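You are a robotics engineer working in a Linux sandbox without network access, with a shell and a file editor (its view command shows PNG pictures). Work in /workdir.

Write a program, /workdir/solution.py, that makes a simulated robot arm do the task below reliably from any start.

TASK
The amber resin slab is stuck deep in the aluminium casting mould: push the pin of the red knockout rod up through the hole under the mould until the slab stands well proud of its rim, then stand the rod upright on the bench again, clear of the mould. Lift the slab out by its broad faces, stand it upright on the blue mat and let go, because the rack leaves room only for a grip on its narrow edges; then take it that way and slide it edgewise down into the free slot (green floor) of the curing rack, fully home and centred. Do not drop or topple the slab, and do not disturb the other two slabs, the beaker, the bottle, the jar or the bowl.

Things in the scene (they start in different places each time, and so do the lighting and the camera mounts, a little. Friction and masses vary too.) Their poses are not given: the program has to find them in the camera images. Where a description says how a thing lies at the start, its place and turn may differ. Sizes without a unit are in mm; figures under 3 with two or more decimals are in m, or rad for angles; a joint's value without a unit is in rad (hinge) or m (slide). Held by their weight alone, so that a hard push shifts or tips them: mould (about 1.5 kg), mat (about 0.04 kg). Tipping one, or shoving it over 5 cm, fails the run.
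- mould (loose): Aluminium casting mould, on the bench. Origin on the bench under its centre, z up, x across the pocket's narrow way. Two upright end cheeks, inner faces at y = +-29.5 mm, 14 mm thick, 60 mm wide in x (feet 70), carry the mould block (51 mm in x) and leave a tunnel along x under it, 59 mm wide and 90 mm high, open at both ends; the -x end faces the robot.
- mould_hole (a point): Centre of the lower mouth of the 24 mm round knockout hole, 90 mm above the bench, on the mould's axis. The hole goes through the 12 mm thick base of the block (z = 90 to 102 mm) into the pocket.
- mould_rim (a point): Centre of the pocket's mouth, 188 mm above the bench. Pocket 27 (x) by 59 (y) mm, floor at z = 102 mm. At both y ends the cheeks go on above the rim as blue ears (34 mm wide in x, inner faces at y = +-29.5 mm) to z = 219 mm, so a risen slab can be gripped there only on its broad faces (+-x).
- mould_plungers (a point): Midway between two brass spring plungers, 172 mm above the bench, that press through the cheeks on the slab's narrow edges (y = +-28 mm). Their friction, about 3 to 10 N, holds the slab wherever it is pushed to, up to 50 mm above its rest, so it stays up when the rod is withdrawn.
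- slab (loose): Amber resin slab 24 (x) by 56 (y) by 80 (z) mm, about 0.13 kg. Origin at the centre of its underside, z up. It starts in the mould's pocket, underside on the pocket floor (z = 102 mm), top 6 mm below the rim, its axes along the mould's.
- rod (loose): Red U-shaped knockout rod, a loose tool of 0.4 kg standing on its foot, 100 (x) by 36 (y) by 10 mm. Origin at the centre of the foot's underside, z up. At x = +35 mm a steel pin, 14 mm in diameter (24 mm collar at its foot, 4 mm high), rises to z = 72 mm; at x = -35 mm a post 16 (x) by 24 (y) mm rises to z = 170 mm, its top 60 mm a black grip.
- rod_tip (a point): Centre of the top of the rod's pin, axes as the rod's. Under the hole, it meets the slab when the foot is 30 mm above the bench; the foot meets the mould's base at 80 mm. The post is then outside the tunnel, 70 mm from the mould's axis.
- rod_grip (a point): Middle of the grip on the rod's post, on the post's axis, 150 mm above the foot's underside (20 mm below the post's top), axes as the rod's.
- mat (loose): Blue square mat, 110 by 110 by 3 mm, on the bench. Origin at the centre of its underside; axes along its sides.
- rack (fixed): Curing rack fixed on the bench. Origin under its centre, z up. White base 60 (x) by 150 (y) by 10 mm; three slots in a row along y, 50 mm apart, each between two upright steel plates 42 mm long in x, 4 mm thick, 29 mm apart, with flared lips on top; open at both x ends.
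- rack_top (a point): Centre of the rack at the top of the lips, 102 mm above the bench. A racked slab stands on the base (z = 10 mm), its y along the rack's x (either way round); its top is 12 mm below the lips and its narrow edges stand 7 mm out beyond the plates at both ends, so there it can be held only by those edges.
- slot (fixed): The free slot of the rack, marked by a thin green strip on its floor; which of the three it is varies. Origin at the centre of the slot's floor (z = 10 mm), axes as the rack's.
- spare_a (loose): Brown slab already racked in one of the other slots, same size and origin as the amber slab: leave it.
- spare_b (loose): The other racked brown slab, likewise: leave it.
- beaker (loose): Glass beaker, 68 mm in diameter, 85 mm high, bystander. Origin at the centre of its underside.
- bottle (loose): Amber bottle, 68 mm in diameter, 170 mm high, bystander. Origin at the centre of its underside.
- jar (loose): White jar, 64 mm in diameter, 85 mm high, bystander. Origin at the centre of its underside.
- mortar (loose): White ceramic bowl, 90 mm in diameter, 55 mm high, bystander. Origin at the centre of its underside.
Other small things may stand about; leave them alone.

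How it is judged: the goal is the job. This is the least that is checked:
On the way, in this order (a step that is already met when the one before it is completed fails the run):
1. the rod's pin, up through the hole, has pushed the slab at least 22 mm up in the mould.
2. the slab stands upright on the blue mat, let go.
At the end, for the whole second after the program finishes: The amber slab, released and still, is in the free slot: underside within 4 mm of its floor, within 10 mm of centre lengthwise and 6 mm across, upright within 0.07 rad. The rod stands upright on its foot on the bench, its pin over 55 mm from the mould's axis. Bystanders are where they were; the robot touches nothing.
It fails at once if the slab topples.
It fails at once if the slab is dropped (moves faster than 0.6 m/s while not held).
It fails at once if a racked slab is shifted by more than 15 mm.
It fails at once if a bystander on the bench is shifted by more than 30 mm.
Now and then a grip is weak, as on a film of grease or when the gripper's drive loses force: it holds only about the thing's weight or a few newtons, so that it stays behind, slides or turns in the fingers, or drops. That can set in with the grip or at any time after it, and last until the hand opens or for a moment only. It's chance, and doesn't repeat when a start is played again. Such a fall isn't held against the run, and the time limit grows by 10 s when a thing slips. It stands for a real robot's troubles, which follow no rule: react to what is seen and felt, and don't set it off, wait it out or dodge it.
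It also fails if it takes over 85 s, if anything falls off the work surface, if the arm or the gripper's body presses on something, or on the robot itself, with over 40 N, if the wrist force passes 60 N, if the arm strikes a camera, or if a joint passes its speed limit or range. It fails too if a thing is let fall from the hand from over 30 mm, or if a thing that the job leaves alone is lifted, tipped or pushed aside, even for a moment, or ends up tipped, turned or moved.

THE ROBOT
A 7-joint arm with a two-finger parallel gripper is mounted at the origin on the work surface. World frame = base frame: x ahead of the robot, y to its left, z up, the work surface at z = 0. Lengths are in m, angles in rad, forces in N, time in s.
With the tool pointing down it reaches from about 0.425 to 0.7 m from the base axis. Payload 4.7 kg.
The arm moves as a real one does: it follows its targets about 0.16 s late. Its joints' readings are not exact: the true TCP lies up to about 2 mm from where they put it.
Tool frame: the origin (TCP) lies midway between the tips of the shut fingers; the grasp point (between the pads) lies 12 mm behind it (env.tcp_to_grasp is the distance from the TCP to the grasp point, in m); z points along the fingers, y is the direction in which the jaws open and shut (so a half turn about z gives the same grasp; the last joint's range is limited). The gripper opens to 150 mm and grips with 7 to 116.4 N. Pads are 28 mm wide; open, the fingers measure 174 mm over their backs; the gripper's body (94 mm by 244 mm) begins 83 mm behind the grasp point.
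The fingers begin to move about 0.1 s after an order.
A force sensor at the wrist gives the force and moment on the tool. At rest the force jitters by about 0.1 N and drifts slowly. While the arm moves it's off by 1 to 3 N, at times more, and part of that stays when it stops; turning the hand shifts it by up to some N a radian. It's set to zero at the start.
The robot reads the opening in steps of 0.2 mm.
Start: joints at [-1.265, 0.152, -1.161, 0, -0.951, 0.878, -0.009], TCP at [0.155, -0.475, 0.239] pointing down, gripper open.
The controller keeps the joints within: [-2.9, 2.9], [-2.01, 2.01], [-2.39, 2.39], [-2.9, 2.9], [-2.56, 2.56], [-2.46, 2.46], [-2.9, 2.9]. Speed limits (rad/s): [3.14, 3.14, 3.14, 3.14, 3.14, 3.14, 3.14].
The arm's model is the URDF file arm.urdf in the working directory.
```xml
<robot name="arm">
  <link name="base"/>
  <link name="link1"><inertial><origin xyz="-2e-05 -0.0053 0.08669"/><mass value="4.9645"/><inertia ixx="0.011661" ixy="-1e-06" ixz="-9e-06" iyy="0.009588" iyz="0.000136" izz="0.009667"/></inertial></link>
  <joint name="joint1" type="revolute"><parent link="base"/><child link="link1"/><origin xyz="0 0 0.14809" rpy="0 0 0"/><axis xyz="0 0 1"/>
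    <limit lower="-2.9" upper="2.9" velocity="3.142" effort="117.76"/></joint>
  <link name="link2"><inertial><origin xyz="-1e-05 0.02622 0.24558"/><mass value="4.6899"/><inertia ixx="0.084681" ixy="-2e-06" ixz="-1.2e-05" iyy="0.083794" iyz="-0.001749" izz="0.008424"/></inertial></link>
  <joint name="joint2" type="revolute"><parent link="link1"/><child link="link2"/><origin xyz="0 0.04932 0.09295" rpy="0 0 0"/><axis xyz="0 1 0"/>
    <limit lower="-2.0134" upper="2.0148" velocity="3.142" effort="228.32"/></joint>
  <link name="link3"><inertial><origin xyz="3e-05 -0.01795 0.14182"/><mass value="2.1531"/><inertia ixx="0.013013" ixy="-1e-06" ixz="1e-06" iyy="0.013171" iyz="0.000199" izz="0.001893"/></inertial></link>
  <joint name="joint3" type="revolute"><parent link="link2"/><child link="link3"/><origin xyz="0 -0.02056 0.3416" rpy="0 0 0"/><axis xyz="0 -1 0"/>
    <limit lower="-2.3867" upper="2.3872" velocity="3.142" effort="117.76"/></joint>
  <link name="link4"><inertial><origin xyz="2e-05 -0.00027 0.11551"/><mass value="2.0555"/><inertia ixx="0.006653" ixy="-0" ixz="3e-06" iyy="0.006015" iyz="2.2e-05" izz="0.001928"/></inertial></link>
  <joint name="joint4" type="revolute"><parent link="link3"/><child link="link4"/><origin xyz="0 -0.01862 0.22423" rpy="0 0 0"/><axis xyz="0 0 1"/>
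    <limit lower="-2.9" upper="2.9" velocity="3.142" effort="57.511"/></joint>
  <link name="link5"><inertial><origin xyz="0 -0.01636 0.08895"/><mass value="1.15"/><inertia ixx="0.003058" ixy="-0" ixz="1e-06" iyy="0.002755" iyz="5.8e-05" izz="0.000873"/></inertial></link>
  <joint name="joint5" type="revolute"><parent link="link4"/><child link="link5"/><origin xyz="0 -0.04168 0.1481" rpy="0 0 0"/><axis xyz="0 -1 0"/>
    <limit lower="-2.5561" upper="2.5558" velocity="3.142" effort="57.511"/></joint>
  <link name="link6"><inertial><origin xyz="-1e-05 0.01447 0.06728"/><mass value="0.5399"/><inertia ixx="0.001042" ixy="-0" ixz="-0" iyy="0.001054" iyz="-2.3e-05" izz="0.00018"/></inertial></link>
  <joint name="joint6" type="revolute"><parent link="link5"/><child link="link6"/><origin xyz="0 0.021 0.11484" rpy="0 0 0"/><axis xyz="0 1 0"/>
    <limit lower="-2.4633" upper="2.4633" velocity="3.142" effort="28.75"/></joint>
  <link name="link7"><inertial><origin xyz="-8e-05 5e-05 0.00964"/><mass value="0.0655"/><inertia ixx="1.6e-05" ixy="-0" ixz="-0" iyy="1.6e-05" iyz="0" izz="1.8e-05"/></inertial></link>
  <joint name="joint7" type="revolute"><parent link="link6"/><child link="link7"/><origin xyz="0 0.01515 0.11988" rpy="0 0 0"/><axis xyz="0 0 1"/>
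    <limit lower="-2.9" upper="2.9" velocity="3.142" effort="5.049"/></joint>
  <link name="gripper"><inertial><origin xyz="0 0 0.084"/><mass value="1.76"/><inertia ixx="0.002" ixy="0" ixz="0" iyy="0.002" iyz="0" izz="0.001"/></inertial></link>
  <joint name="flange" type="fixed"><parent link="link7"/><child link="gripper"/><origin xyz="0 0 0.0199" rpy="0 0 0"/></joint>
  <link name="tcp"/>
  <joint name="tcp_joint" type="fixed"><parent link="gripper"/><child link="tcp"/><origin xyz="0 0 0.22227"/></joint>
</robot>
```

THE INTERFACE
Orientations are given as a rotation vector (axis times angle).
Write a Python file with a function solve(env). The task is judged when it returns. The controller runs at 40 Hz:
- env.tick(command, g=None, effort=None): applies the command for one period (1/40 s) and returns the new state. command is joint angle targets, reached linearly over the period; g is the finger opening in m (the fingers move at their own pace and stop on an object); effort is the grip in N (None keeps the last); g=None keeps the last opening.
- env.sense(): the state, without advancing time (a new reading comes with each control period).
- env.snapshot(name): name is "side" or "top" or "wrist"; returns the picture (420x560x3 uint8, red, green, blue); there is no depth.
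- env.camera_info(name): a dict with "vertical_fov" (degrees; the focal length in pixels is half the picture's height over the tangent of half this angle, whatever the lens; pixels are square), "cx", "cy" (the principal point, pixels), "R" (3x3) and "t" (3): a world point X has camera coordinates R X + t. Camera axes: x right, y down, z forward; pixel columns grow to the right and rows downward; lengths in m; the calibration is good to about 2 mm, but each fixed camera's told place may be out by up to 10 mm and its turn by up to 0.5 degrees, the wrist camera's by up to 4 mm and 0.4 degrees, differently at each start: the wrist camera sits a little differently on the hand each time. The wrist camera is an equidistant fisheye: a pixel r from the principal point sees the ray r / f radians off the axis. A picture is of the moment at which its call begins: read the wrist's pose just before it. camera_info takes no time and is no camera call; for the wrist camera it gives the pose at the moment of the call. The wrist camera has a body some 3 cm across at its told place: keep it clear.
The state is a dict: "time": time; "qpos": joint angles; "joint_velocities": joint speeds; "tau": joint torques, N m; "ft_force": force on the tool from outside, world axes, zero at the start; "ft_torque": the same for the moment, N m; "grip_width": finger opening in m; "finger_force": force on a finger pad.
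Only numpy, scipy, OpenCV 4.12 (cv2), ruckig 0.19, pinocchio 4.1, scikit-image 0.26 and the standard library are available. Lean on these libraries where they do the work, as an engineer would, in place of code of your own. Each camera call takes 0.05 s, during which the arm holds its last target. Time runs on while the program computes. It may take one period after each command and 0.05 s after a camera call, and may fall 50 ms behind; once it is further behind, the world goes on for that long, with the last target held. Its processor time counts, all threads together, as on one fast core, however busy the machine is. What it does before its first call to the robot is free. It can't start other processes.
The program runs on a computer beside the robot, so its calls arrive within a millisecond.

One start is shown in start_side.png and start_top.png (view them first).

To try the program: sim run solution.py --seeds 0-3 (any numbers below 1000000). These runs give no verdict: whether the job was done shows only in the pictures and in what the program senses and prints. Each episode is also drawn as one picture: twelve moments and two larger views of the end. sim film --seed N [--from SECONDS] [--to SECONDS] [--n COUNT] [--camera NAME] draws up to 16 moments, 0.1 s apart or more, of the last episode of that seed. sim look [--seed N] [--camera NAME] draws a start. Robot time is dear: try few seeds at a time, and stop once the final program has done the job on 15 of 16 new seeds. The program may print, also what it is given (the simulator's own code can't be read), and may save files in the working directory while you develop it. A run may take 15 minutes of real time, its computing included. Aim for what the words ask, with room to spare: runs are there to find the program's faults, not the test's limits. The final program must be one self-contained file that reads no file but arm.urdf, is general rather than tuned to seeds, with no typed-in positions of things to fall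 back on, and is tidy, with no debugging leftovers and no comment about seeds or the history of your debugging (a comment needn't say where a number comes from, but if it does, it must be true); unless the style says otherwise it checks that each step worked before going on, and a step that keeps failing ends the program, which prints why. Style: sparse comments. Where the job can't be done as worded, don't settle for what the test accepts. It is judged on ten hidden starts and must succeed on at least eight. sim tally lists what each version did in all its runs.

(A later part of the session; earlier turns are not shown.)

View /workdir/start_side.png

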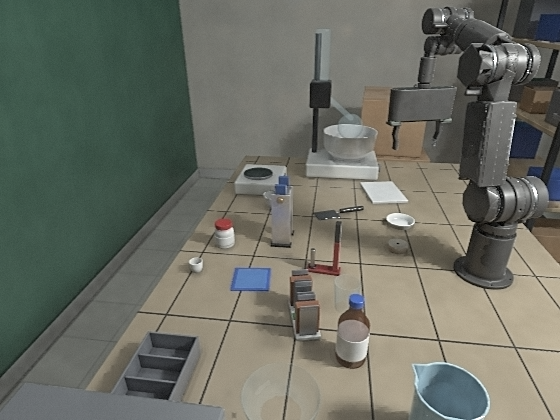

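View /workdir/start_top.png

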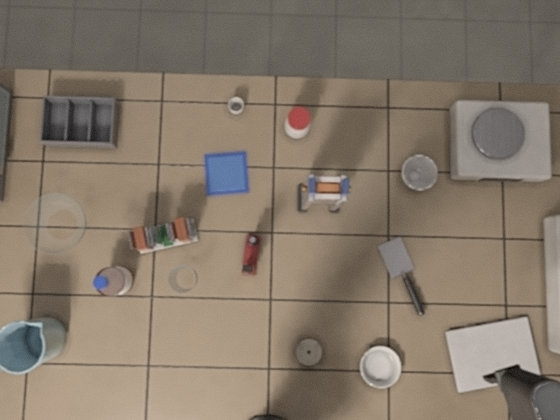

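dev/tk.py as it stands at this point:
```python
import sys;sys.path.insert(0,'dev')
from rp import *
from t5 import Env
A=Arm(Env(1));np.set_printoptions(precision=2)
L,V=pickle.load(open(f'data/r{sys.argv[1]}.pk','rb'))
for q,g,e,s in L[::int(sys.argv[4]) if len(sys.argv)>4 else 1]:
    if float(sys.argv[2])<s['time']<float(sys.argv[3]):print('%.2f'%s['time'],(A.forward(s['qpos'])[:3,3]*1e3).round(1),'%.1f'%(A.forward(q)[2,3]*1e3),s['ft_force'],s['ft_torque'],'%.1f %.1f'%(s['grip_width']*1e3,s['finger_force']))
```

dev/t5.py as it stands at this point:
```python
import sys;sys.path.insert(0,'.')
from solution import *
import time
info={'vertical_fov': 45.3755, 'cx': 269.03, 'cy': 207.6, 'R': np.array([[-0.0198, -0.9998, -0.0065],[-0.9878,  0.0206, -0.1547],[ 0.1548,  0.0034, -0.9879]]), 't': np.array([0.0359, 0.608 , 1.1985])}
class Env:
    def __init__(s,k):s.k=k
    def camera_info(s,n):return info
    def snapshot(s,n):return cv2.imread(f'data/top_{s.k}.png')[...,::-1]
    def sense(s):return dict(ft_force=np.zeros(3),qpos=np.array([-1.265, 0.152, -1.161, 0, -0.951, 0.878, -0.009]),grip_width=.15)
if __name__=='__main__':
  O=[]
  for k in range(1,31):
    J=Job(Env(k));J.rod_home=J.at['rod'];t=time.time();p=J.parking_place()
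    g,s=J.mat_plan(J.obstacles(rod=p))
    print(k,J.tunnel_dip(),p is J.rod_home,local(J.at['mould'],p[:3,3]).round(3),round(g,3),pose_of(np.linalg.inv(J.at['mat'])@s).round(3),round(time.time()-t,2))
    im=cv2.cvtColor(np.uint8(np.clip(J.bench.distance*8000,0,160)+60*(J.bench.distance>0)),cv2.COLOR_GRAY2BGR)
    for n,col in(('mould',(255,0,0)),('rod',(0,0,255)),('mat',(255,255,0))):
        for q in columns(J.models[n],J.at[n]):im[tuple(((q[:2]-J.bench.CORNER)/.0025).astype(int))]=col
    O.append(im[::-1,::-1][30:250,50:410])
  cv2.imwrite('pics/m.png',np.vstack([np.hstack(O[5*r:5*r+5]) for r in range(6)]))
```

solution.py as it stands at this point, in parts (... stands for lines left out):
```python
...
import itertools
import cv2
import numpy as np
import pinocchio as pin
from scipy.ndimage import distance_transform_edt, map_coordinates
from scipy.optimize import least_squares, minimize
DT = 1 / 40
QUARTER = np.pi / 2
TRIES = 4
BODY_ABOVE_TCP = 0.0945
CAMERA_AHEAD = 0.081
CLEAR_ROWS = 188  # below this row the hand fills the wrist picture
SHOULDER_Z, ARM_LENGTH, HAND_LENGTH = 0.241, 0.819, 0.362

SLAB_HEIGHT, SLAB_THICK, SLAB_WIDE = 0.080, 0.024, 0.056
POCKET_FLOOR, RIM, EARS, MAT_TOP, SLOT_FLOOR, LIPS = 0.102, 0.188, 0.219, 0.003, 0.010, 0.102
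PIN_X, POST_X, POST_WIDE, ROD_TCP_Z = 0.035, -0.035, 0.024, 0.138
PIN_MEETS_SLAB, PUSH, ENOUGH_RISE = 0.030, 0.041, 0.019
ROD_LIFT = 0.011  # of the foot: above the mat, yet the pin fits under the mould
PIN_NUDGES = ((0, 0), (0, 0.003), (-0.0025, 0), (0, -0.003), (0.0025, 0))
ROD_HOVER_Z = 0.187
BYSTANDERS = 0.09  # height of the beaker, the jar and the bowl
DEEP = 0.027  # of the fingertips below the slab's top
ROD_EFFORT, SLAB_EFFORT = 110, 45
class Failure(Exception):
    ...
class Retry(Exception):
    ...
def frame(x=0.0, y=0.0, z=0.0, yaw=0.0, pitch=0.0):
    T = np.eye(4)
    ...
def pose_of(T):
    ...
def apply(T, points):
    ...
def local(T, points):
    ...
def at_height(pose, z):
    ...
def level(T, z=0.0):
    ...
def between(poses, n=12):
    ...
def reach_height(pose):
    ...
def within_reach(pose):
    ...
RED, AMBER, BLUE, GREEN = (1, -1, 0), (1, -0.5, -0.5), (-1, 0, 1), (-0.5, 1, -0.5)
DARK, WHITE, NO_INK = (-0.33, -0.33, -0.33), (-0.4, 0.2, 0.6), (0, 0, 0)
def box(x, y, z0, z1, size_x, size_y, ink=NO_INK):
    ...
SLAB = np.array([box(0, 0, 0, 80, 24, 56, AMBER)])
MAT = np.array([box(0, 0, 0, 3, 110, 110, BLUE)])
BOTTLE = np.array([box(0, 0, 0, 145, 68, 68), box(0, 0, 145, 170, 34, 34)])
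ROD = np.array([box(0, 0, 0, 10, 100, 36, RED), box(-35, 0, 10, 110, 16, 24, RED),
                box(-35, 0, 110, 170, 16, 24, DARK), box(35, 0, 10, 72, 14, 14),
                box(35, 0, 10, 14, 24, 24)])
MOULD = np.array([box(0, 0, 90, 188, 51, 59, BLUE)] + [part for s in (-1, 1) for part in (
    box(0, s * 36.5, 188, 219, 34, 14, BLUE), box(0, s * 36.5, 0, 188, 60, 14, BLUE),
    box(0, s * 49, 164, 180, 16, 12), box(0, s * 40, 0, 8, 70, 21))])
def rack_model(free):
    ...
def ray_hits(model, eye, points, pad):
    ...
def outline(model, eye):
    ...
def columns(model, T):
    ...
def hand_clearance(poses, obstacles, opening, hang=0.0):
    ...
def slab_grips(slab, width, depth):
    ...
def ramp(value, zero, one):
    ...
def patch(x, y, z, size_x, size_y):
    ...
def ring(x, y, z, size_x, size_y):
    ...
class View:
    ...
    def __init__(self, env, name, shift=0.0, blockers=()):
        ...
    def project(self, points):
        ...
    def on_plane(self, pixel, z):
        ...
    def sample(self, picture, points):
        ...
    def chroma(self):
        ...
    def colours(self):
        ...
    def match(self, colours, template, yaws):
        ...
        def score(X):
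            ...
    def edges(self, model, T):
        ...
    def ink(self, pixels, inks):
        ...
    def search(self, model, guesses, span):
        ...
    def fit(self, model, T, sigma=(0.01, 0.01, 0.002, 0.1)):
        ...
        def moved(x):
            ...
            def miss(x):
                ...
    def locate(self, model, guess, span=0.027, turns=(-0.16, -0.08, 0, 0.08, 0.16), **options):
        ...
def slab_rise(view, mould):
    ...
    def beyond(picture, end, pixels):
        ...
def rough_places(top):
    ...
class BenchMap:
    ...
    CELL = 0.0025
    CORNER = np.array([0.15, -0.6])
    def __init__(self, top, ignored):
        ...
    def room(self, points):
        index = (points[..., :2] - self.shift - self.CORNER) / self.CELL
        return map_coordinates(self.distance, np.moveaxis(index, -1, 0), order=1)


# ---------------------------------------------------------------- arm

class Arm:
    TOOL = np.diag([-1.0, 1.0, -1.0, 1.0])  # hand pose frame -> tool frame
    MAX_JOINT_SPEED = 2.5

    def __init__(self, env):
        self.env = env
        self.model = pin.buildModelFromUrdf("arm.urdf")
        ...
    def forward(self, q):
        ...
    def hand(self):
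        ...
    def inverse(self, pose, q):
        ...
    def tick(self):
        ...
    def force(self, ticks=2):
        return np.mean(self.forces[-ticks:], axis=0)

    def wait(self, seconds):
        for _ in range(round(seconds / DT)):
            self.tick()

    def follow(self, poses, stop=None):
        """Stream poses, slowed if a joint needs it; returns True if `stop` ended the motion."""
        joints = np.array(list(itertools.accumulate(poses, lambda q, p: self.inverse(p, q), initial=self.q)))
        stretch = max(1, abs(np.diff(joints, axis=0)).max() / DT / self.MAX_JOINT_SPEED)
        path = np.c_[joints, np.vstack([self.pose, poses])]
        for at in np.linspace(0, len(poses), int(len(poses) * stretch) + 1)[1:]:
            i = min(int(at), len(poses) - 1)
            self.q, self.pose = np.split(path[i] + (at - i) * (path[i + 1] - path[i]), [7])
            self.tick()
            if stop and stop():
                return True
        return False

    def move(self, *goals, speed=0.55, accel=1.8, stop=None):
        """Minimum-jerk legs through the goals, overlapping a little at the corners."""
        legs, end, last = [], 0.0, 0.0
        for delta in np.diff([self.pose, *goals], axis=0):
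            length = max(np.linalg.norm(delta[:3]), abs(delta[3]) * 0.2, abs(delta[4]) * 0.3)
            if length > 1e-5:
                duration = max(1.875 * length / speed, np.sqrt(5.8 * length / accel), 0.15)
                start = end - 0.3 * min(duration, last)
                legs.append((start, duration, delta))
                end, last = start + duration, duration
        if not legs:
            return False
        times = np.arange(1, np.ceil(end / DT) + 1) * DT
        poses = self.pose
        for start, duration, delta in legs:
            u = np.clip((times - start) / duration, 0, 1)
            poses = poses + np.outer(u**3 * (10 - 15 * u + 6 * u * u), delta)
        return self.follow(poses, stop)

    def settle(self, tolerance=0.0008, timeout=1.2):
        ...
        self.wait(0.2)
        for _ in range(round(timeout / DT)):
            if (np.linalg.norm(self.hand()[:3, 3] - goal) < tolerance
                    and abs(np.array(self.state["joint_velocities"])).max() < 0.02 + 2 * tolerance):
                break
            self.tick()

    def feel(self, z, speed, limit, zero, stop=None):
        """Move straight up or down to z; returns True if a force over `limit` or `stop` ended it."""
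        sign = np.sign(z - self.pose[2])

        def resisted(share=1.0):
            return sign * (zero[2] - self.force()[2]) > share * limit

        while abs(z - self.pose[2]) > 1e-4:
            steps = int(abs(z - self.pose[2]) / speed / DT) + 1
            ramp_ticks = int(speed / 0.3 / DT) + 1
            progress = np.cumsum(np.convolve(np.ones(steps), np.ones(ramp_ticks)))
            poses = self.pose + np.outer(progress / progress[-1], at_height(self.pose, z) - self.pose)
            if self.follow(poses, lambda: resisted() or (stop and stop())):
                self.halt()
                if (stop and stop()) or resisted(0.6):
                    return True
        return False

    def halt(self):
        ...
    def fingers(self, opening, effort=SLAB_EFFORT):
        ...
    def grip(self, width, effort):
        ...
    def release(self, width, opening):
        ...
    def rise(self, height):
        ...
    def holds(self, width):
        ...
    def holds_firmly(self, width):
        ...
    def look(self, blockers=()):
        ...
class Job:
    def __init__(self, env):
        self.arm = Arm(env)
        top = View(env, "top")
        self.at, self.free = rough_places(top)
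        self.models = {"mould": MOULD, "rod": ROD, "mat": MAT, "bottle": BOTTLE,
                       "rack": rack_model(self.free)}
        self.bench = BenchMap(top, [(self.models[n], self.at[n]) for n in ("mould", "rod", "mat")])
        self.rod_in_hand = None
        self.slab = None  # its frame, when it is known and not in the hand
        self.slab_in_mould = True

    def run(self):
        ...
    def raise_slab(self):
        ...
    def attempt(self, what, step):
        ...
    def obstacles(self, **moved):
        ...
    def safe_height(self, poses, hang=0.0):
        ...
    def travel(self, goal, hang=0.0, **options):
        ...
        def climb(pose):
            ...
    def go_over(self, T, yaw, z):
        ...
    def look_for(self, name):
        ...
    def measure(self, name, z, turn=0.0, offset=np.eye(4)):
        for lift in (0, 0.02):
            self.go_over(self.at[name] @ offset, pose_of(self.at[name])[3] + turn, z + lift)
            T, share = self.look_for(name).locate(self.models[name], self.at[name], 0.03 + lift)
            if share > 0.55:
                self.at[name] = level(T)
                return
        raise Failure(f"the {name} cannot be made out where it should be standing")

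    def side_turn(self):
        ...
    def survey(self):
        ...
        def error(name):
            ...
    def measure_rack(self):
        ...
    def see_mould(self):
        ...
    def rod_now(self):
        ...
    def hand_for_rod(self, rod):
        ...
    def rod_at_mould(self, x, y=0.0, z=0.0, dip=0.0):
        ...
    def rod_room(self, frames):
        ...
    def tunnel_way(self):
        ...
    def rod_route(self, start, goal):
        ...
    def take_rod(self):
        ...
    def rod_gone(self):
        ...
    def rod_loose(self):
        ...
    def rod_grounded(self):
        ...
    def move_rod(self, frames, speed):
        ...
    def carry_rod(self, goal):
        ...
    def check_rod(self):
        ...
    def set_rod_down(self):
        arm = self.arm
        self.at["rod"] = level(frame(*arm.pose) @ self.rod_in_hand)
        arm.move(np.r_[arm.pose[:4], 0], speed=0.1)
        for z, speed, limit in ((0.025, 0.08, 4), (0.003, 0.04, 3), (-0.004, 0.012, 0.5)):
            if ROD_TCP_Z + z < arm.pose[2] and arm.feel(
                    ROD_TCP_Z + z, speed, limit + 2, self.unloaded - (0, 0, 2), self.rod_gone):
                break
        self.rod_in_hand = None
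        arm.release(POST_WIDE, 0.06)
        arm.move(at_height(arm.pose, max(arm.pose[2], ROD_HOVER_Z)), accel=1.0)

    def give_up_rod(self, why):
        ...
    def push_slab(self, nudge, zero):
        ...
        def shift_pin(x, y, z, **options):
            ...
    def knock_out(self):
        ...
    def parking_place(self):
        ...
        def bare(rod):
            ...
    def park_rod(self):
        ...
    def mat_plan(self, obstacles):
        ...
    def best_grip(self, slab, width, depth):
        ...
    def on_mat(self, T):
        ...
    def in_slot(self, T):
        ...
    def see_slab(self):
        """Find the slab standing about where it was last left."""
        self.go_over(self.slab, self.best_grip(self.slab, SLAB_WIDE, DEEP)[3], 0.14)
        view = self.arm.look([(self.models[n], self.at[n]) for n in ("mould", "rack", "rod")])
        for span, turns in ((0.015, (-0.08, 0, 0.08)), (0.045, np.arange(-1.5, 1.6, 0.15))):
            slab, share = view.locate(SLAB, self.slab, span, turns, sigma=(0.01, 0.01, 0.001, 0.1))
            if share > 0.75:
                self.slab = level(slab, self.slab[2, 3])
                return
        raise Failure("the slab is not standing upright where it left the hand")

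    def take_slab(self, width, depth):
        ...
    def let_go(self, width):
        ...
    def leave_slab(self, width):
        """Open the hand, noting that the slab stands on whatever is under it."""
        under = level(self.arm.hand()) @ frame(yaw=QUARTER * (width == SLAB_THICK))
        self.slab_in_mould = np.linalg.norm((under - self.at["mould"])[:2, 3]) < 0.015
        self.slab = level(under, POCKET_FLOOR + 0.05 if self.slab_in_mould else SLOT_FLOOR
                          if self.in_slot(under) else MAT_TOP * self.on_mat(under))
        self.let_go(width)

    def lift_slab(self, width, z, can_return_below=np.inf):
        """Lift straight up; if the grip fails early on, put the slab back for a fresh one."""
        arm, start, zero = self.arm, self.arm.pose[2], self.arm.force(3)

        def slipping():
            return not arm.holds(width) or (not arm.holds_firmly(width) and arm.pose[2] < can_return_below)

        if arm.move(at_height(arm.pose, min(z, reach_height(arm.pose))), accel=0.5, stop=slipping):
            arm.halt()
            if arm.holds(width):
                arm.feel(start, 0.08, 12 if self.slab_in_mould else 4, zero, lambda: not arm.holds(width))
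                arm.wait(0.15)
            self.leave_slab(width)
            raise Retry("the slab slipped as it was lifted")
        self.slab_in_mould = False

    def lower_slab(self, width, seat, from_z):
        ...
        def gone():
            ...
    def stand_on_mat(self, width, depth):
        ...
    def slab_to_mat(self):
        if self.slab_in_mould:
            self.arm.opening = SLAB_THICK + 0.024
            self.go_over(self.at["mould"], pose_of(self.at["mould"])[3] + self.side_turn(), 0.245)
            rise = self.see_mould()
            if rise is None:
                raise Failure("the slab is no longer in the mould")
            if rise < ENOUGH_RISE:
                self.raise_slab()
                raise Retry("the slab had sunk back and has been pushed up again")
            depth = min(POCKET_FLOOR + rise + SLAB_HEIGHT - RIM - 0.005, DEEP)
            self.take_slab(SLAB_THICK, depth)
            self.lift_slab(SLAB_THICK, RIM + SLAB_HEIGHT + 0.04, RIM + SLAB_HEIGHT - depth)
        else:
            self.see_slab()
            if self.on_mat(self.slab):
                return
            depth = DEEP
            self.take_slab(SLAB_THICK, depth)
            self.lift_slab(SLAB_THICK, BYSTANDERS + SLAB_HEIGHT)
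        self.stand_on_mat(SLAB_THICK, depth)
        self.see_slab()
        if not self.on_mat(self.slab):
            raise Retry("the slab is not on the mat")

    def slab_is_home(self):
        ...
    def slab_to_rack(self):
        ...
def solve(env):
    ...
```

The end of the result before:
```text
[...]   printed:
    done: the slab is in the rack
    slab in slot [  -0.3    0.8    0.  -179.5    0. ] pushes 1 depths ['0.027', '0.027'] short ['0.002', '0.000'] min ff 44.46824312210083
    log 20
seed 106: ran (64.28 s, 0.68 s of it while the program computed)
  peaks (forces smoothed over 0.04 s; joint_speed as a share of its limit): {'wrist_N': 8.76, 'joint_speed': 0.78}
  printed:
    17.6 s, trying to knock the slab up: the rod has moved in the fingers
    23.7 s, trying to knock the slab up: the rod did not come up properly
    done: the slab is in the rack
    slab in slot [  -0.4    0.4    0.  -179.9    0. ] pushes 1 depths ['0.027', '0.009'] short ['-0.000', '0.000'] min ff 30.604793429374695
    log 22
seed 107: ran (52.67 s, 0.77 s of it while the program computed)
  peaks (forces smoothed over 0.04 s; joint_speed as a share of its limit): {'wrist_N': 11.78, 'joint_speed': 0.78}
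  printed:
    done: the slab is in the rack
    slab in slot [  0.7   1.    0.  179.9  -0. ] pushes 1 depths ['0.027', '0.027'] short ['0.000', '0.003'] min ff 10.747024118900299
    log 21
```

```bash
cd /workdir; for k in 18 22; do echo == $k; cut -c1-150 data/r$k.txt | awk '$1>8 && $1<25' | grep -v settle; done; python - <<'E'
import pickle,numpy as np,re
for k in (18,22,21):
    L,V=pickle.load(open(f'data/r{k}.pk','rb'));p=None;o=[]
    for q,g,e,s in L:
        f=round(s['finger_force']/5)*5
        if f!=p:o.append('%.2f:%d'%(s['time'],f));p=f
    print(k,*o)
for k in range(7,23):print(k,*[l.split()[-1][:4] for l in open(f'data/r{k}.txt') if ' fit ' in l])
E
tail -16 data/r21.txt | cut -c1-160
```

```text
== 18
 8.75 +0.88 feel 0.138 0.080   -> False F [-4.  2. -2.]..[-1.8  4.   2.2] end [-3.3  2.4 -0.8] w 60.0 ff 0 z 142.5 err [-0.1  0.2  4.5]
 9.82 +0.40 fingers 0.016  ->  F [-3.1  2.8 -0.1]..[-2.8  3.1  0.6] end [-3.   2.9  0.4] w 23.4 ff 110 z 138.1 err [0.  0.2 0.1]
10.22 +0.47 move  -> False F [-3.2  2.7 -5.2]..[-1.1  3.9  0.5] end [-2.9  3.2 -3.8] w 23.4 ff 110 z 142.1 err [-4.7 -0.9 -6.9]
11.04 +2.17 move    -> False F [-6.   0.9 -6.1]..[ 0.  11.6 -1.2] end [-2.5  0.9 -4.3] w 23.4 ff 110 z 147.3 err [-3.7 -0.3 -1.7]
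10.95 +2.27 carry_rod [ 437.9 -125.6   11.    10.8   -0. ] ->  
13.97 +0.00 fit  -> [ 429.5 -125.2   10.6   11.     0.1] 0.915 
13.97 +0.00 move  -> False 
13.97 +0.35 feel 0.141 0.040    -> False F [-2.3  2.9 -4.6]..[-1.4  3.5 -2.6] end [-1.4  3.5 -2.6] w 23.4 ff 110 z 148.1 err [ 4.  -1.2  7.1]
14.32 +0.38 feel 0.134 0.012 2.500   -> True F [-4.5  2.2 -4.6]..[-1.   3.8  8.6] end [-2.1  3.8  5.7] w 23.4 ff 110 z 144.1 err [ 2.4 -2.1 -0.4]
14.69 +0.52 fingers 0.060 ->  F [-2.8  1.8 -2.2]..[-0.7  3.6  6.3] end [-2.   2.7  0.3] w 60.0 ff 0 z 143.6 err [-0.3 -1.3 -1. ]
15.22 +0.50 move  -> False F [-3.7  2.6 -1.6]..[-1.2  4.6  1.6] end [-1.2  2.8  1.6] w 60.0 ff 0 z 178.7 err [ 0.7 -0.1 -8.3]
13.97 +1.75 set_rod_down  ->  
13.92 +1.80 check_rod  ->  
15.72 +0.55 move    -> False F [-5.2  1.8 -2.9]..[1.5 5.5 1.6] end [-5.2  5.   1.6] w 60.0 ff 0 z 211.6 err [12.8  1.7  1.6]
16.59 +0.00 fit  -> [ 436.5 -128.6   -5.1   10.6   -0. ] 0.917 
16.59 +0.57 move    -> False F [-5.8  1.8 -1.8]..[1.4 5.7 3.6] end [-1.3  2.9 -0.6] w 60.0 ff 0 z 187.9 err [-5.3  1.   0.9]
17.37 +0.88 feel 0.138 0.080   -> False F [-2.5  1.7 -0.8]..[-1.  4.  1.] end [-1.8  3.  -0.8] w 60.0 ff 0 z 142.5 err [-0.2 -0.5  4.5]
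18.44 +0.40 fingers 0.016  ->  F [-1.8  2.8  0.1]..[-1.5  3.4  0.7] end [-1.6  3.   0.6] w 23.4 ff 110 z 138.1 err [0.2 0.2 0.1]
18.84 +0.48 move  -> False F [-2.   2.8 -5.5]..[0.1 4.4 0.6] end [-1.8  4.4 -3.5] w 23.4 ff 110 z 142.3 err [-4.3  1.8 -6.7]
15.72 +3.85 take_rod  ->  
19.57 +0.30 move   -> False F [-2.5  2.5 -4.8]..[-1.   3.4 -2.8] end [-1.   2.5 -3.8] w 23.4 ff 110 z 149.6 err [-2.8 -1.5  0.6]
19.57 +0.30 carry_rod [ 437.9 -125.6   11.    10.8   -0. ] ->  
20.12 +0.00 fit  -> [ 434.1 -125.8   11.6   10.8    0.1] 0.935 
20.07 +0.05 check_rod  ->  
20.12 +0.15 move  -> False F [-2.2  2.4 -4.5]..[-1.3  2.7 -3.7] end [-2.2  2.6 -4.5] w 23.4 ff 110 z 149.8 err [-1.9 -0.3  0.8]
20.27 +0.95 move  -> False F [-2.5  2.2 -5. ]..[-0.5  3.5 -3.3] end [-0.9  2.5 -4.2] w 23.4 ff 110 z 148.9 err [-1.9 -0.1 -0.1]
21.47 +0.00 fit  -> [ 521.6 -109.8   -1.3   10.6   -0. ] 0.779 
21.42 +0.05 see_mould  -> -0.004 
21.47 +0.15 move  -> False F [-1.8  2.6 -4.5]..[-1.6  3.  -4.2] end [-1.8  2.8 -4.4] w 23.4 ff 110 z 149.1 err [-0.2  0.2  0. ]
21.82 +0.77 feel 0.166 0.025    -> False F [-2.6  2.5 -4.8]..[-0.8  3.5 -3.5] end [-0.8  3.3 -4.4] w 23.4 ff 110 z 161.7 err [ 0.1  0.1 -4.3]
22.59 +1.23 feel 0.209 0.040    -> False F [-2.4  1.8 -8.6]..[-0.7  4.2 -3.6] end [-2.2  3.2 -7.6] w 23.4 ff 110 z 205.6 err [ 0.1  0.3 -3.4]
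24.07 +0.00 fit  -> [ 521.3 -109.8   -2.    10.7   -0. ] 0.832 
24.02 +0.05 see_mould  -> 0.040 
24.07 +0.40 move  -> False F [-1.8  3.1 -7.5]..[-1.3  3.6 -7.2] end [-1.8  3.3 -7.3] w 23.4 ff 110 z 209.2 err [0.5 0.  2.1]
24.47 +0.57 move  -> False F [-2.6  2.7 -8.1]..[-1.2  4.3 -1.8] end [-2.2  2.9 -4.7] w 23.4 ff 110 z 185.1 err [-0.4  0.3  5. ]
22.59 +3.60 push_slab    -> True 
15.72 +11.35 knock_out  ->  
== 22
 8.26 +0.00 fit  -> [457.9 -66.1  -1.2 -22.3   0. ] 0.932 
 8.26 +0.53 move    -> False F [-5.5 -3.8 -2.3]..[2.5 4.8 3.6] end [-2.3 -3.8 -0.1] w 60.0 ff 0 z 187.8 err [-5.5  0.4  0.8]
 8.98 +0.88 feel 0.138 0.080   -> False F [-3.2 -2.4 -1.3]..[-1.8 -0.3  1.8] end [-2.6 -1.4 -0.6] w 60.0 ff 0 z 142.5 err [-0.   0.1  4.5]
10.06 +0.40 fingers 0.016  ->  F [-2.3 -1.8  0.1]..[-2.  -1.5  0.5] end [-2.2 -1.7  0.5] w 23.4 ff 110 z 138.1 err [ 0.1 -0.   0.1]
10.46 +0.47 move  -> False F [-3.1 -2.8 -5.1]..[-0.2 -1.5  0.7] end [-2.9 -1.7 -3.2] w 23.4 ff 100 z 142.3 err [-2.9  0.4 -6.7]
11.18 +1.08 move   -> False F [-4.9 -6.3 -4.6]..[-1.5  5.3  0.8] end [-3.7 -6.3 -2.8] w 23.4 ff 100 z 150.6 err [-3.7  0.5  1.6]
11.18 +1.08 carry_rod [ 504.4 -155.6   11.    -0.6    0. ] ->  
13.03 +0.00 fit  -> [ 489.7 -157.    10.8   -0.9    0.3] 0.696 
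13.03 +0.00 move  -> False 
13.03 +0.35 feel 0.141 0.040    -> False F [-4.7 -3.2  0.1]..[-3.8 -2.2  2.5] end [-4.3 -2.2  2.5] w 23.4 ff 100 z 148.0 err [ 3.7 -1.1  7. ]
13.38 +3.20 feel 0.134 0.012 2.500   -> True F [-5.7 -4.6 -3.5]..[-2.4 -2.2  5.7] end [-5.5 -3.3  5.6] w 23.4 ff 100 z 139.9 err [-0.1  0.1 -0.1]
16.58 +0.52 fingers 0.060 ->  F [-5.3 -3.3 -1.2]..[-2.9 -2.4  4.6] end [-3.1 -2.6  0.3] w 60.0 ff 0 z 139.7 err [ 0.3  0.2 -0.4]
17.11 +0.52 move  -> False F [-4.3 -3.5 -1.9]..[-2.3 -2.   1.2] end [-2.3 -2.6  0.6] w 60.0 ff 0 z 177.2 err [ 1.1 -0.1 -9.8]
13.03 +4.60 set_rod_down  ->  
12.98 +4.65 check_rod  ->  
17.63 +0.55 move    -> False F [-8.4 -4.  -2.5]..[ 0.5 -1.6  2.2] end [-8.4 -1.6  2.2] w 60.0 ff 0 z 211.7 err [13.3  3.7  1.7]
18.48 +0.00 fit  -> [ 501.5 -154.9   -1.3    0.1   -0. ] 0.941 
18.48 +0.52 move    -> False F [-6.9 -4.4 -2.7]..[ 1.8 -0.7  3.1] end [-2.8 -2.9  0.4] w 60.0 ff 0 z 188.0 err [-5.8 -4.8  1. ]
19.21 +0.88 feel 0.138 0.080   -> False F [-4.2 -4.3 -1.4]..[-2.1 -2.3  1.5] end [-3.2 -2.9 -0.3] w 60.0 ff 0 z 142.5 err [-0.   0.2  4.5]
20.28 +0.40 fingers 0.016  ->  F [-3.3 -3.1 -0.4]..[-3.  -2.6  1.1] end [-3.2 -2.8  0.3] w 23.4 ff 110 z 138.1 err [0.1 0.2 0.1]
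20.68 +0.48 move  -> False F [-4.  -3.4 -3.8]..[-1.8 -2.5  0.4] end [-2.4 -2.5 -2.4] w 23.8 ff 31 z 142.2 err [-1.5  0.6 -6.8]
21.41 +0.00 move  -> False 
21.41 +0.35 feel 0.141 0.040    -> False F [-3.6 -2.7 -3.1]..[-2.6 -2.2 -0.7] end [-3.3 -2.2 -0.7] w 23.8 ff 31 z 147.6 err [-0.3  0.2  6.6]
21.76 +0.95 feel 0.134 0.012 2.500   -> True F [-6.1 -3.2 -2.7]..[-3.2 -2.1  3.1] end [-3.4 -2.6  1. ] w 23.8 ff 31 z 145.1 err [ 1.5 -0.6 -0.4]
22.71 +0.52 fingers 0.060 ->  F [-3.8 -3.3 -0.4]..[-3.1 -2.6  1.4] end [-3.4 -2.9  0.4] w 60.0 ff 0 z 145.0 err [ 0.4 -0.2 -0.5]
23.23 +0.50 move  -> False F [-4.  -4.3 -2.2]..[-2.  -2.7  2.1] end [-4.  -3.7  1.2] w 60.0 ff 0 z 179.6 err [ 0.5 -0.2 -7.4]
21.41 +2.32 set_rod_down  ->  
17.63 +6.10 take_rod  ->  
17.63 +6.10 knock_out  ->  
23.73 +0.55 move    -> False F [-8.4 -4.4 -2.4]..[ 0.5 -2.1  2.6] end [-8.4 -2.1  2.6] w 60.0 ff 0 z 211.8 err [14.2  5.1  1.8]
24.58 +0.00 fit  -> [ 501.7 -154.9   -1.1    0.8   -0. ] 0.917 
24.58 +0.55 move    -> False F [-6.7 -5.7 -1.7]..[ 2.  -1.4  3. ] end [-2.4 -2.4  0.6] w 60.0 ff 0 z 187.6 err [-4.4 -1.7  0.6]
23.73 +3.80 take_rod  ->  
23.73 +11.38 knock_out  ->  
18 0.38:0 10.15:110 10.80:60 10.82:35 10.85:30 10.88:110 14.72:45 14.82:0 18.77:110 29.59:45 29.69:0 35.27:45 42.49:0 48.07:45 55.92:0
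22 0.52:0 10.38:110 10.58:105 10.61:100 16.61:45 16.71:0 20.61:110 20.81:50 20.83:35 20.86:30 22.73:45 22.83:0 26.73:110 37.61:45 37.71:0 43.03:45 48.53:0 53.28:45 60.86:0
21 0.36:0 10.34:110 23.59:45 23.69:0 29.07:45 35.87:0 41.72:45 44.44:35 44.47:15 44.49:10 44.57:45 49.34:0
7 0.82 0.88 1.00 0.88 0.90 0.90 0.94 0.83 0.80 0.81 0.97 0.77 1.00 0.98
8 0.84 0.89 1.00 0.79 0.91 0.97 0.86 0.84 0.85 0.85 0.84 0.85 0.84 0.86 0.85 0.85 0.84 0.84 0.85 1.00 0.83 1.00 1.00
9 0.84 0.67 1.00 0.89 0.94 0.92 0.65 0.71 0.59 0.94 0.66 1.00 1.00
10 0.77 0.76 1.00 0.80 0.95 0.91 0.68 0.62 0.57 0.96 0.72 1.00 1.00
11 0.74 0.65 1.00 0.79 0.89 0.87 0.70 0.61 0.65 0.94 0.61 1.00 0.98
12 0.84 0.88 1.00 0.90 0.93 0.79 0.92 0.71 0.71 0.85 0.89 0.71 0.84 0.75 0.74 0.87 0.79 0.85 1.00 0.98
13 0.67 0.81 1.00 0.91 0.91 0.93 0.78 0.78 0.87 0.84 0.77 0.77 0.75 0.72 0.94 0.75 0.74 1.00 1.00 0.22 0.61
14 0.67 0.79 1.00 0.91 0.89 0.93 0.80 0.73 0.77 0.78 1.00 0.75 1.00 1.00 1.00
15 0.82 0.89 1.00 0.86 0.93 1.00 0.82 0.85 0.80 0.81 1.00 0.83 1.00 0.98
16 0.88 0.87 1.00 0.91 0.93 1.00 0.67 0.83 0.74 0.74 0.98 0.85 1.00 1.00
17 0.74 0.86 1.00 0.74 0.94 1.00 0.76 0.80 0.73 0.71 0.95 0.80 1.00 1.00
18 0.88 0.88 1.00 0.90 0.94 0.91 0.91 0.93 0.77 0.83 0.80 0.76 0.92 0.88 1.00 0.96
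19 0.81 0.86 1.00 0.91 0.93 1.00 0.84 0.75 0.78 0.81 1.00 0.75 1.00 1.00
20 0.87 0.88 1.00 0.88 0.93 0.95 0.87 0.87 0.83 0.84 0.97 0.87 1.00 0.96
21 0.81 0.87 1.00 0.86 0.95 0.96 0.82 0.85 0.81 0.84 0.98 0.86 1.00 0.77
22 0.84 0.86 1.00 0.77 0.93 0.69 0.94 0.91 0.95 0.87 0.73 0.81 0.80 0.97 0.84 1.00 1.00
41.44 +0.35 fingers 0.048  ->  F [ 1.4  1.8 -0.3]..[1.9 2.3 0.7] end [1.4 1.9 0.7] w 55.9 ff 45 z 56.2 err [ 0.1 -0.2  0.2]
38.69 +3.10 take_slab 0.056 0.027 ->  
41.79 +1.27 move  -> False F [-0.1  0.7 -4.2]..[3.  3.9 1.2] end [ 1.9  2.2 -0.6] w 55.9 ff 45 z 192.8 err [-0.9 -0.1 -1.2]
41.79 +1.27 lift_slab 0.056 0.194 ->  
43.07 +1.75 move      -> False F [-1.6 -2.9 -4.1]..[4.3 6.4 0.7] end [ 1.   0.3 -0.4] w 55.9 ff 45 z 199.8 err [ 2.6 -1.5  5.8]
44.82 +0.33 settle 0.001 ->  F [ 0.3 -0.3 -2.1]..[ 1.1  0.3 -0.8] end [ 0.3 -0.2 -1.3] w 55.9 ff 45 z 194.3 err [ 0.5 -0.8  0.3]
45.14 +3.40 feel 0.069 0.045    -> False F [-2.9 -3.6 -4.7]..[ 1.4  1.1 22.6] end [-0.  -1.7 -1.2] w 55.9 ff 45 z 73.0 err [ 0.  -0.7  4. ]
48.54 +0.68 feel 0.057 0.012 2.200   -> True F [-1.4 -2.5 -1.4]..[ 1.1 -1.4  6.1] end [-1.4 -2.4  5.9] w 55.9 ff 45 z 66.1 err [-0.4 -0.7 -0.1]
43.07 +6.15 lower_slab 0.056  0.194 -> 0.003 
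49.22 +0.40 fingers 0.070 ->  F [-1.4 -2.4 -2.2]..[0.8 3.7 6.2] end [0.1 0.5 0.5] w 70.0 ff 0 z 65.9 err [-0.   3.7 -0.3]
49.62 +0.73 move  -> False F [-1.  -0.9 -1.9]..[0.8 1.2 1. ] end [0.5 0.1 0.9] w 70.0 ff 0 z 97.5 err [ 0.2  1.  -3.7]
50.34 +0.72 move    -> False F [-1.4 -4.1 -2.3]..[2.2 6.2 3.5] end [-1.4  6.2  1.3] w 70.0 ff 0 z 142.1 err [ 2.4 -8.4  2.1]
51.07 +0.20 settle 0.010 ->  F [-3.5 -1.  -0.2]..[1.  8.2 1.4] end [0.6 0.2 0.2] w 70.0 ff 0 z 142.1 err [-0.2 -0.4  2.1]
51.32 +0.00 fit  -> [548.5 202.6   6.7 -77.2   0. ] 0.776 
50.34 +0.97 see_slab  ->  
38.69 +12.62 slab_to_rack  ->
```

```bash
cd /workdir; python dev/tk.py 21 45.1 49.7 5; python -c "
import pickle,cv2,numpy as np
I=[cv2.resize(pickle.load(open(f'data/r{k}.pk','rb'))[1][-1][3][60:200,200:340,::-1],None,fx=4,fy=4,interpolation=cv2.INTER_CUBIC) for k in (21,20,18)]
cv2.imwrite('pics/m.png',np.hstack(I))"; sim film --seed 107 --from 44.3 --to 52 --n 4 --camera side
```

View /workdir/pics/m.png

```text
45.19 [550.1 201.4 194.3] 193.4 [ 0.31 -0.07 -1.56] [0.03 0.01 0.  ] 55.9 45.0
45.32 [550.  201.6 193.5] 189.0 [ 0.36 -0.01 -1.04] [ 0.03 -0.01  0.  ] 55.9 45.0
45.44 [549.4 201.5 189.6] 183.4 [ 0.52  0.33 -0.94] [0.05 0.02 0.02] 55.9 45.0
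45.57 [548.6 201.2 184.1] 177.8 [ 0.6   0.48 -1.4 ] [ 0.04 -0.01  0.02] 55.9 45.0
45.69 [548.5 201.2 178.6] 172.2 [ 0.23 -0.05 -0.78] [ 0.04 -0.02 -0.01] 55.9 45.0
45.82 [549.2 201.5 173.4] 166.7 [ 0.77  0.26 -1.33] [0.06 0.01 0.02] 55.9 45.0
45.94 [549.5 201.6 168.2] 161.1 [ 0.48 -0.32 -1.96] [ 0.06 -0.01  0.  ] 55.9 45.0
46.07 [549.6 202.1 163.1] 155.5 [-0.32 -0.25 -1.19] [ 0.05  0.01 -0.01] 55.9 45.0
46.19 [549.7 202.2 158. ] 149.9 [ 0.62 -0.33 -0.97] [0.04 0.01 0.02] 55.9 45.0
46.32 [549.9 202.3 153.1] 144.3 [ 0.51 -0.39 -0.76] [0.04 0.   0.01] 55.9 45.0
46.44 [550.1 201.9 147.5] 138.8 [-1.75 -3.57 22.61] [-0.78 -0.01 -0.08] 55.9 45.0
46.57 [551.5 201.6 145.2] 147.5 [ 1.37  0.26 -2.51] [-0.03 -0.03 -0.  ] 55.9 45.0
46.69 [552.1 201.8 145.7] 147.3 [ 0.71 -0.52  0.79] [-0.11 -0.09 -0.01] 55.9 45.0
46.82 [550.5 201.5 144.9] 143.5 [-0.14 -0.17 -0.6 ] [-0.05  0.01 -0.  ] 55.9 45.0
46.94 [550.2 201.4 144.2] 137.9 [ 0.24 -0.21 -1.09] [ 0.02 -0.   -0.01] 55.9 45.0
47.07 [550.6 201.5 141.4] 132.3 [ 0.73 -0.45 -0.12] [-0.1  -0.07  0.02] 55.9 45.0
47.19 [550.  201.4 134.5] 126.7 [ 0.41 -1.21 -0.48] [-0.22 -0.07 -0.  ] 55.9 45.0
47.32 [550.1 201.4 128.3] 121.1 [ 1.01 -0.17 -1.51] [ 0.02 -0.01  0.02] 55.9 45.0
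47.44 [549.9 201.4 122.4] 115.5 [ 0.7  -0.37 -0.74] [-0.09 -0.02  0.03] 55.9 45.0
47.57 [549.9 201.4 116.6] 109.9 [ 0.86 -0.35 -1.02] [-0.14 -0.06 -0.  ] 55.9 45.0
47.69 [549.9 201.4 111. ] 104.3 [ 0.   -0.27 -1.29] [-0.05 -0.03 -0.01] 55.9 45.0
47.82 [549.9 201.4 105.3] 98.7 [ 0.33 -0.21 -1.58] [-0.1  -0.03  0.01] 55.9 45.0
47.94 [549.9 201.4  99.7] 93.1 [ 0.28 -0.28 -1.54] [-0.13 -0.03  0.01] 55.9 45.0
48.07 [549.9 201.4  94.1] 87.5 [ 0.62 -0.31 -1.17] [-0.07 -0.02 -0.  ] 55.9 45.0
48.19 [549.9 201.4  88.5] 81.9 [ 0.3  -0.32 -1.51] [-0.06 -0.03  0.01] 55.9 45.0
48.32 [549.9 201.4  82.9] 76.3 [ 0.62  0.09 -1.5 ] [-0.07 -0.02  0.  ] 55.9 45.0
48.44 [549.8 201.4  77.3] 70.9 [ 0.08 -1.47 -0.88] [-0.38 -0.1  -0.02] 55.9 45.0
48.57 [549.6 201.4  72. ] 68.9 [ 0.61 -2.25 -1.29] [-0.55 -0.16 -0.03] 55.9 45.0
48.69 [549.  201.3  69.4] 67.4 [ 0.78 -2.03 -0.81] [-0.55 -0.14 -0.03] 55.9 45.0
48.82 [548.8 201.3  67.8] 65.9 [ 0.9  -1.79 -0.99] [-0.55 -0.14 -0.02] 55.9 45.0
48.94 [548.9 201.3  66.3] 64.5 [ 0.04 -1.74 -0.57] [-0.58 -0.13 -0.01] 55.9 45.0
49.07 [549.2 201.4  66.1] 66.1 [-1.42 -2.37  6.11] [-0.73  0.29 -0.03] 55.9 45.0
49.19 [549.2 201.4  66.1] 66.1 [-1.32 -2.38  6.08] [-0.74  0.28 -0.06] 55.9 45.0
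49.32 [549.2 201.4  66.1] 66.1 [-1.44 -2.42  5.92] [-0.73  0.27 -0.04] 55.9 45.0
49.44 [549.9 204.6  65.7] 66.1 [ 0.34  0.52 -0.21] [0.07 0.03 0.03] 68.1 0.0
49.57 [549.5 205.7  65.4] 66.1 [-0.19  0.21 -0.7 ] [0.03 0.03 0.02] 69.8 0.0
49.69 [549.5 205.7  65.5] 66.5 [-0.27 -0.05 -0.97] [0.02 0.05 0.  ] 70.0 0.0
picture: /workdir/pics/part_7_107.png
```

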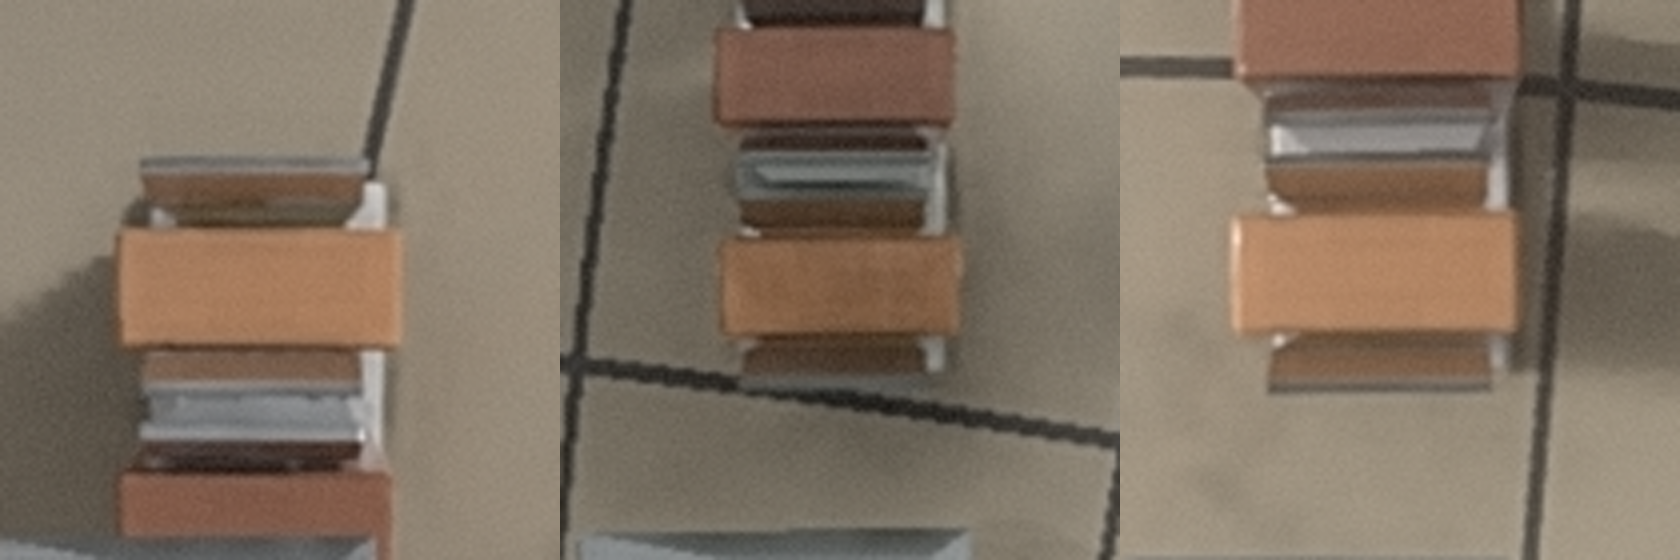

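```bash
cd /workdir; python - <<'E'
s=open('solution.py').read()
def rep(a,new):
    global s
    assert s.count(a)==1,a;s=s.replace(a,new)
rep('if share > 0.75:','if share > 0.68:')
rep('if share > 0.55:','if share > 0.5:')
rep('''        while abs(z - self.pose[2]) > 1e-4:
''','''        # A force that is gone once the hand stands still was only a jolt: carry on.
        for _ in range(TRIES):
''')
rep('''            if self.follow(poses, lambda: resisted() or (stop and stop())):
                self.halt()
                if (stop and stop()) or resisted(0.6):
                    return True
        return False
''','''            if not self.follow(poses, lambda: resisted() or stop()):
                return False
            self.halt()
            if stop() or resisted(0.6):
                break
        return True
''')
rep('def feel(self, z, speed, limit, zero, stop=None)','def feel(self, z, speed, limit, zero, stop=never)')
rep('def follow(self, poses, stop=None)','def follow(self, poses, stop=never)')
rep('accel=1.8, stop=None)','accel=1.8, stop=never)')
rep('if stop and stop():','if stop():')
rep('class Arm:','def never():\n    return False\n\n\nclass Arm:')
rep('''        self.rod_in_hand = None
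        self.slab = None  #''','''        self.slot = self.rod_home = self.rod_place = None
        self.rod_in_hand = None  # the rod's frame in the hand's
        self.unloaded = self.loaded = None  # wrist force without and with the rod
        self.slab = None  #''')
rep('''        for z, speed, limit in ((0.025, 0.08, 4), (0.003, 0.04, 3), (-0.004, 0.012, 0.5)):
            if ROD_TCP_Z + z < arm.pose[2] and arm.feel(
                    ROD_TCP_Z + z, speed, limit + 2, self.unloaded - (0, 0, 2), self.rod_gone):
''','''        half_loaded = self.unloaded - (0, 0, 2)
        for z, speed, limit in ((0.025, 0.08, 6), (0.003, 0.04, 5), (-0.004, 0.012, 2.5)):
            z += ROD_TCP_Z
            if z < arm.pose[2] and arm.feel(z, speed, limit, half_loaded, self.rod_gone):
''')
rep('''        self.slab = level(under, POCKET_FLOOR + 0.05 if self.slab_in_mould else SLOT_FLOOR
                          if self.in_slot(under) else MAT_TOP * self.on_mat(under))
''','''        if self.slab_in_mould:
            floor = POCKET_FLOOR + PUSH
        elif self.in_slot(under):
            floor = SLOT_FLOOR
        else:
            floor = MAT_TOP if self.on_mat(under) else 0.0
        self.slab = level(under, floor)
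''')
rep('RIM, EARS, MAT_TOP, SLOT_FLOOR, LIPS = 0.102, 0.188, 0.219,','RIM, MAT_TOP, SLOT_FLOOR, LIPS = 0.102, 0.188,')
rep('''    def lift_slab(self, width, z, can_return_below=np.inf):
''','''    def lift_slab(self, width, z, way_back=np.inf):
''')
rep('''"""Lift straight up; if the grip fails early on, put the slab back for a fresh one."""''','''"""Lift straight up; if the grip fails below the height `way_back`, put the slab back."""''')
rep('arm.pose[2] < can_return_below','arm.pose[2] < way_back')
open('solution.py','w').write(s)
E
for s in $(seq 31 100); do f=$(sim look --seed $s --camera top | cut -d' ' -f2); mv $f data/top_$s.png; done
cat > dev/dry.py <<'E'
from t5 import *
import solution as S,multiprocessing as mp,traceback
class Dry(Env):
    def __init__(s,k):s.k=k;s.s=dict(Env.sense(s),time=0,joint_velocities=np.zeros(7),finger_force=200);s.L=[]
    def sense(s):return s.s
    def tick(s,q,g,e):
        J=s.J;T=J.arm.forward(q);s.L.append(q)
        ob=J.obstacles();p=pose_of(T)
        if len(s.L)%3==0:
            s.cb=min(s.cb,hand_clearance(p,columns(BOTTLE,J.at['bottle']),g))
            if J.rod_in_hand is None and np.linalg.norm(p[:2]-J.at['mould'][:2,3])>.03:s.cm=min(s.cm,hand_clearance(p,columns(MOULD,J.at['mould']),g))
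            if J.rod_in_hand is not None:s.hi=max(s.hi,p[2]*(np.linalg.norm(p[:2]-J.at['mould'][:2,3])>.09))
            elif J.slab is not None and not J.slab_in_mould or J.slab is None and len(s.L)>800:s.cr=min(s.cr,hand_clearance(p,columns(ROD,J.at['rod']),g))
        s.s=dict(s.s,qpos=q,time=s.s['time']+DT,grip_width=g+.008,ft_force=np.array([0,0,-4.*(e>100 and p[2]>.139)]));return s.s
View.locate=lambda s,m,g,*a,**k:(g,1.)
S.slab_rise=lambda v,m:.04
Arm.holds=lambda s,w:True
sc=[];m=View.match
def mm(s,*a):r=m(s,*a);sc.append(r[1]);return r
View.match=mm
def one(k):
    sc.clear();E=Dry(k);E.cb=E.cm=E.cr=1;E.hi=0
    try:
        J=E.J=Job(E);J.run();r='ok'
    except Exception as e:r=repr(e)
    Q=np.array(E.L);rk=sorted(sc[:3])
    return '%d %s t%.0f slotmargin %.2f minscore %.2f rodyaw %.2f clear bottle %.0f mould %.0f rod %.0f high %d home %d qmax %s'%(k,r,E.s['time'],rk[2]-rk[1],min(sc[3:]),pose_of(J.rod_home)[3],E.cb*1e3,E.cm*1e3,E.cr*1e3,E.hi>.2,J.rod_place is J.rod_home,abs(Q).max(0).round(1))
if __name__=='__main__':
    with mp.Pool(4) as p:print('\n'.join(p.map(one,range(1,101))))
E
OMP_NUM_THREADS=1 OPENBLAS_NUM_THREADS=1 python dev/dry.py
```

```text
multiprocessing.pool.RemoteTraceback: 
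"""
Traceback (most recent call last):
  File "/workdir/dev/dry.py", line 27, in one
    return '%d %s t%.0f slotmargin %.2f minscore %.2f rodyaw %.2f clear bottle %.0f mould %.0f rod %.0f high %d home %d qmax %s'%(k,r,E.s['time'],rk[2]-rk[1],min(sc[3:]),pose_of(J.rod_home)[3],E.cb*1e3,E.cm*1e3,E.cr*1e3,E.hi>.2,J.rod_place is J.rod_home,abs(Q).max(0).round(1))
                                                                                                                                                                                  ^
UnboundLocalError: cannot access local variable 'J' where it is not associated with a value
"""

The above exception was the direct cause of the following exception:

Traceback (most recent call last):
  File "/workdir/dev/dry.py", line 29, in <module>
    with mp.Pool(4) as p:print('\n'.join(p.map(one,range(1,101))))
                                         ~~~~~^^^^^^^^^^^^^^^^^^
UnboundLocalError: cannot access local variable 'J' where it is not associated with a value
```

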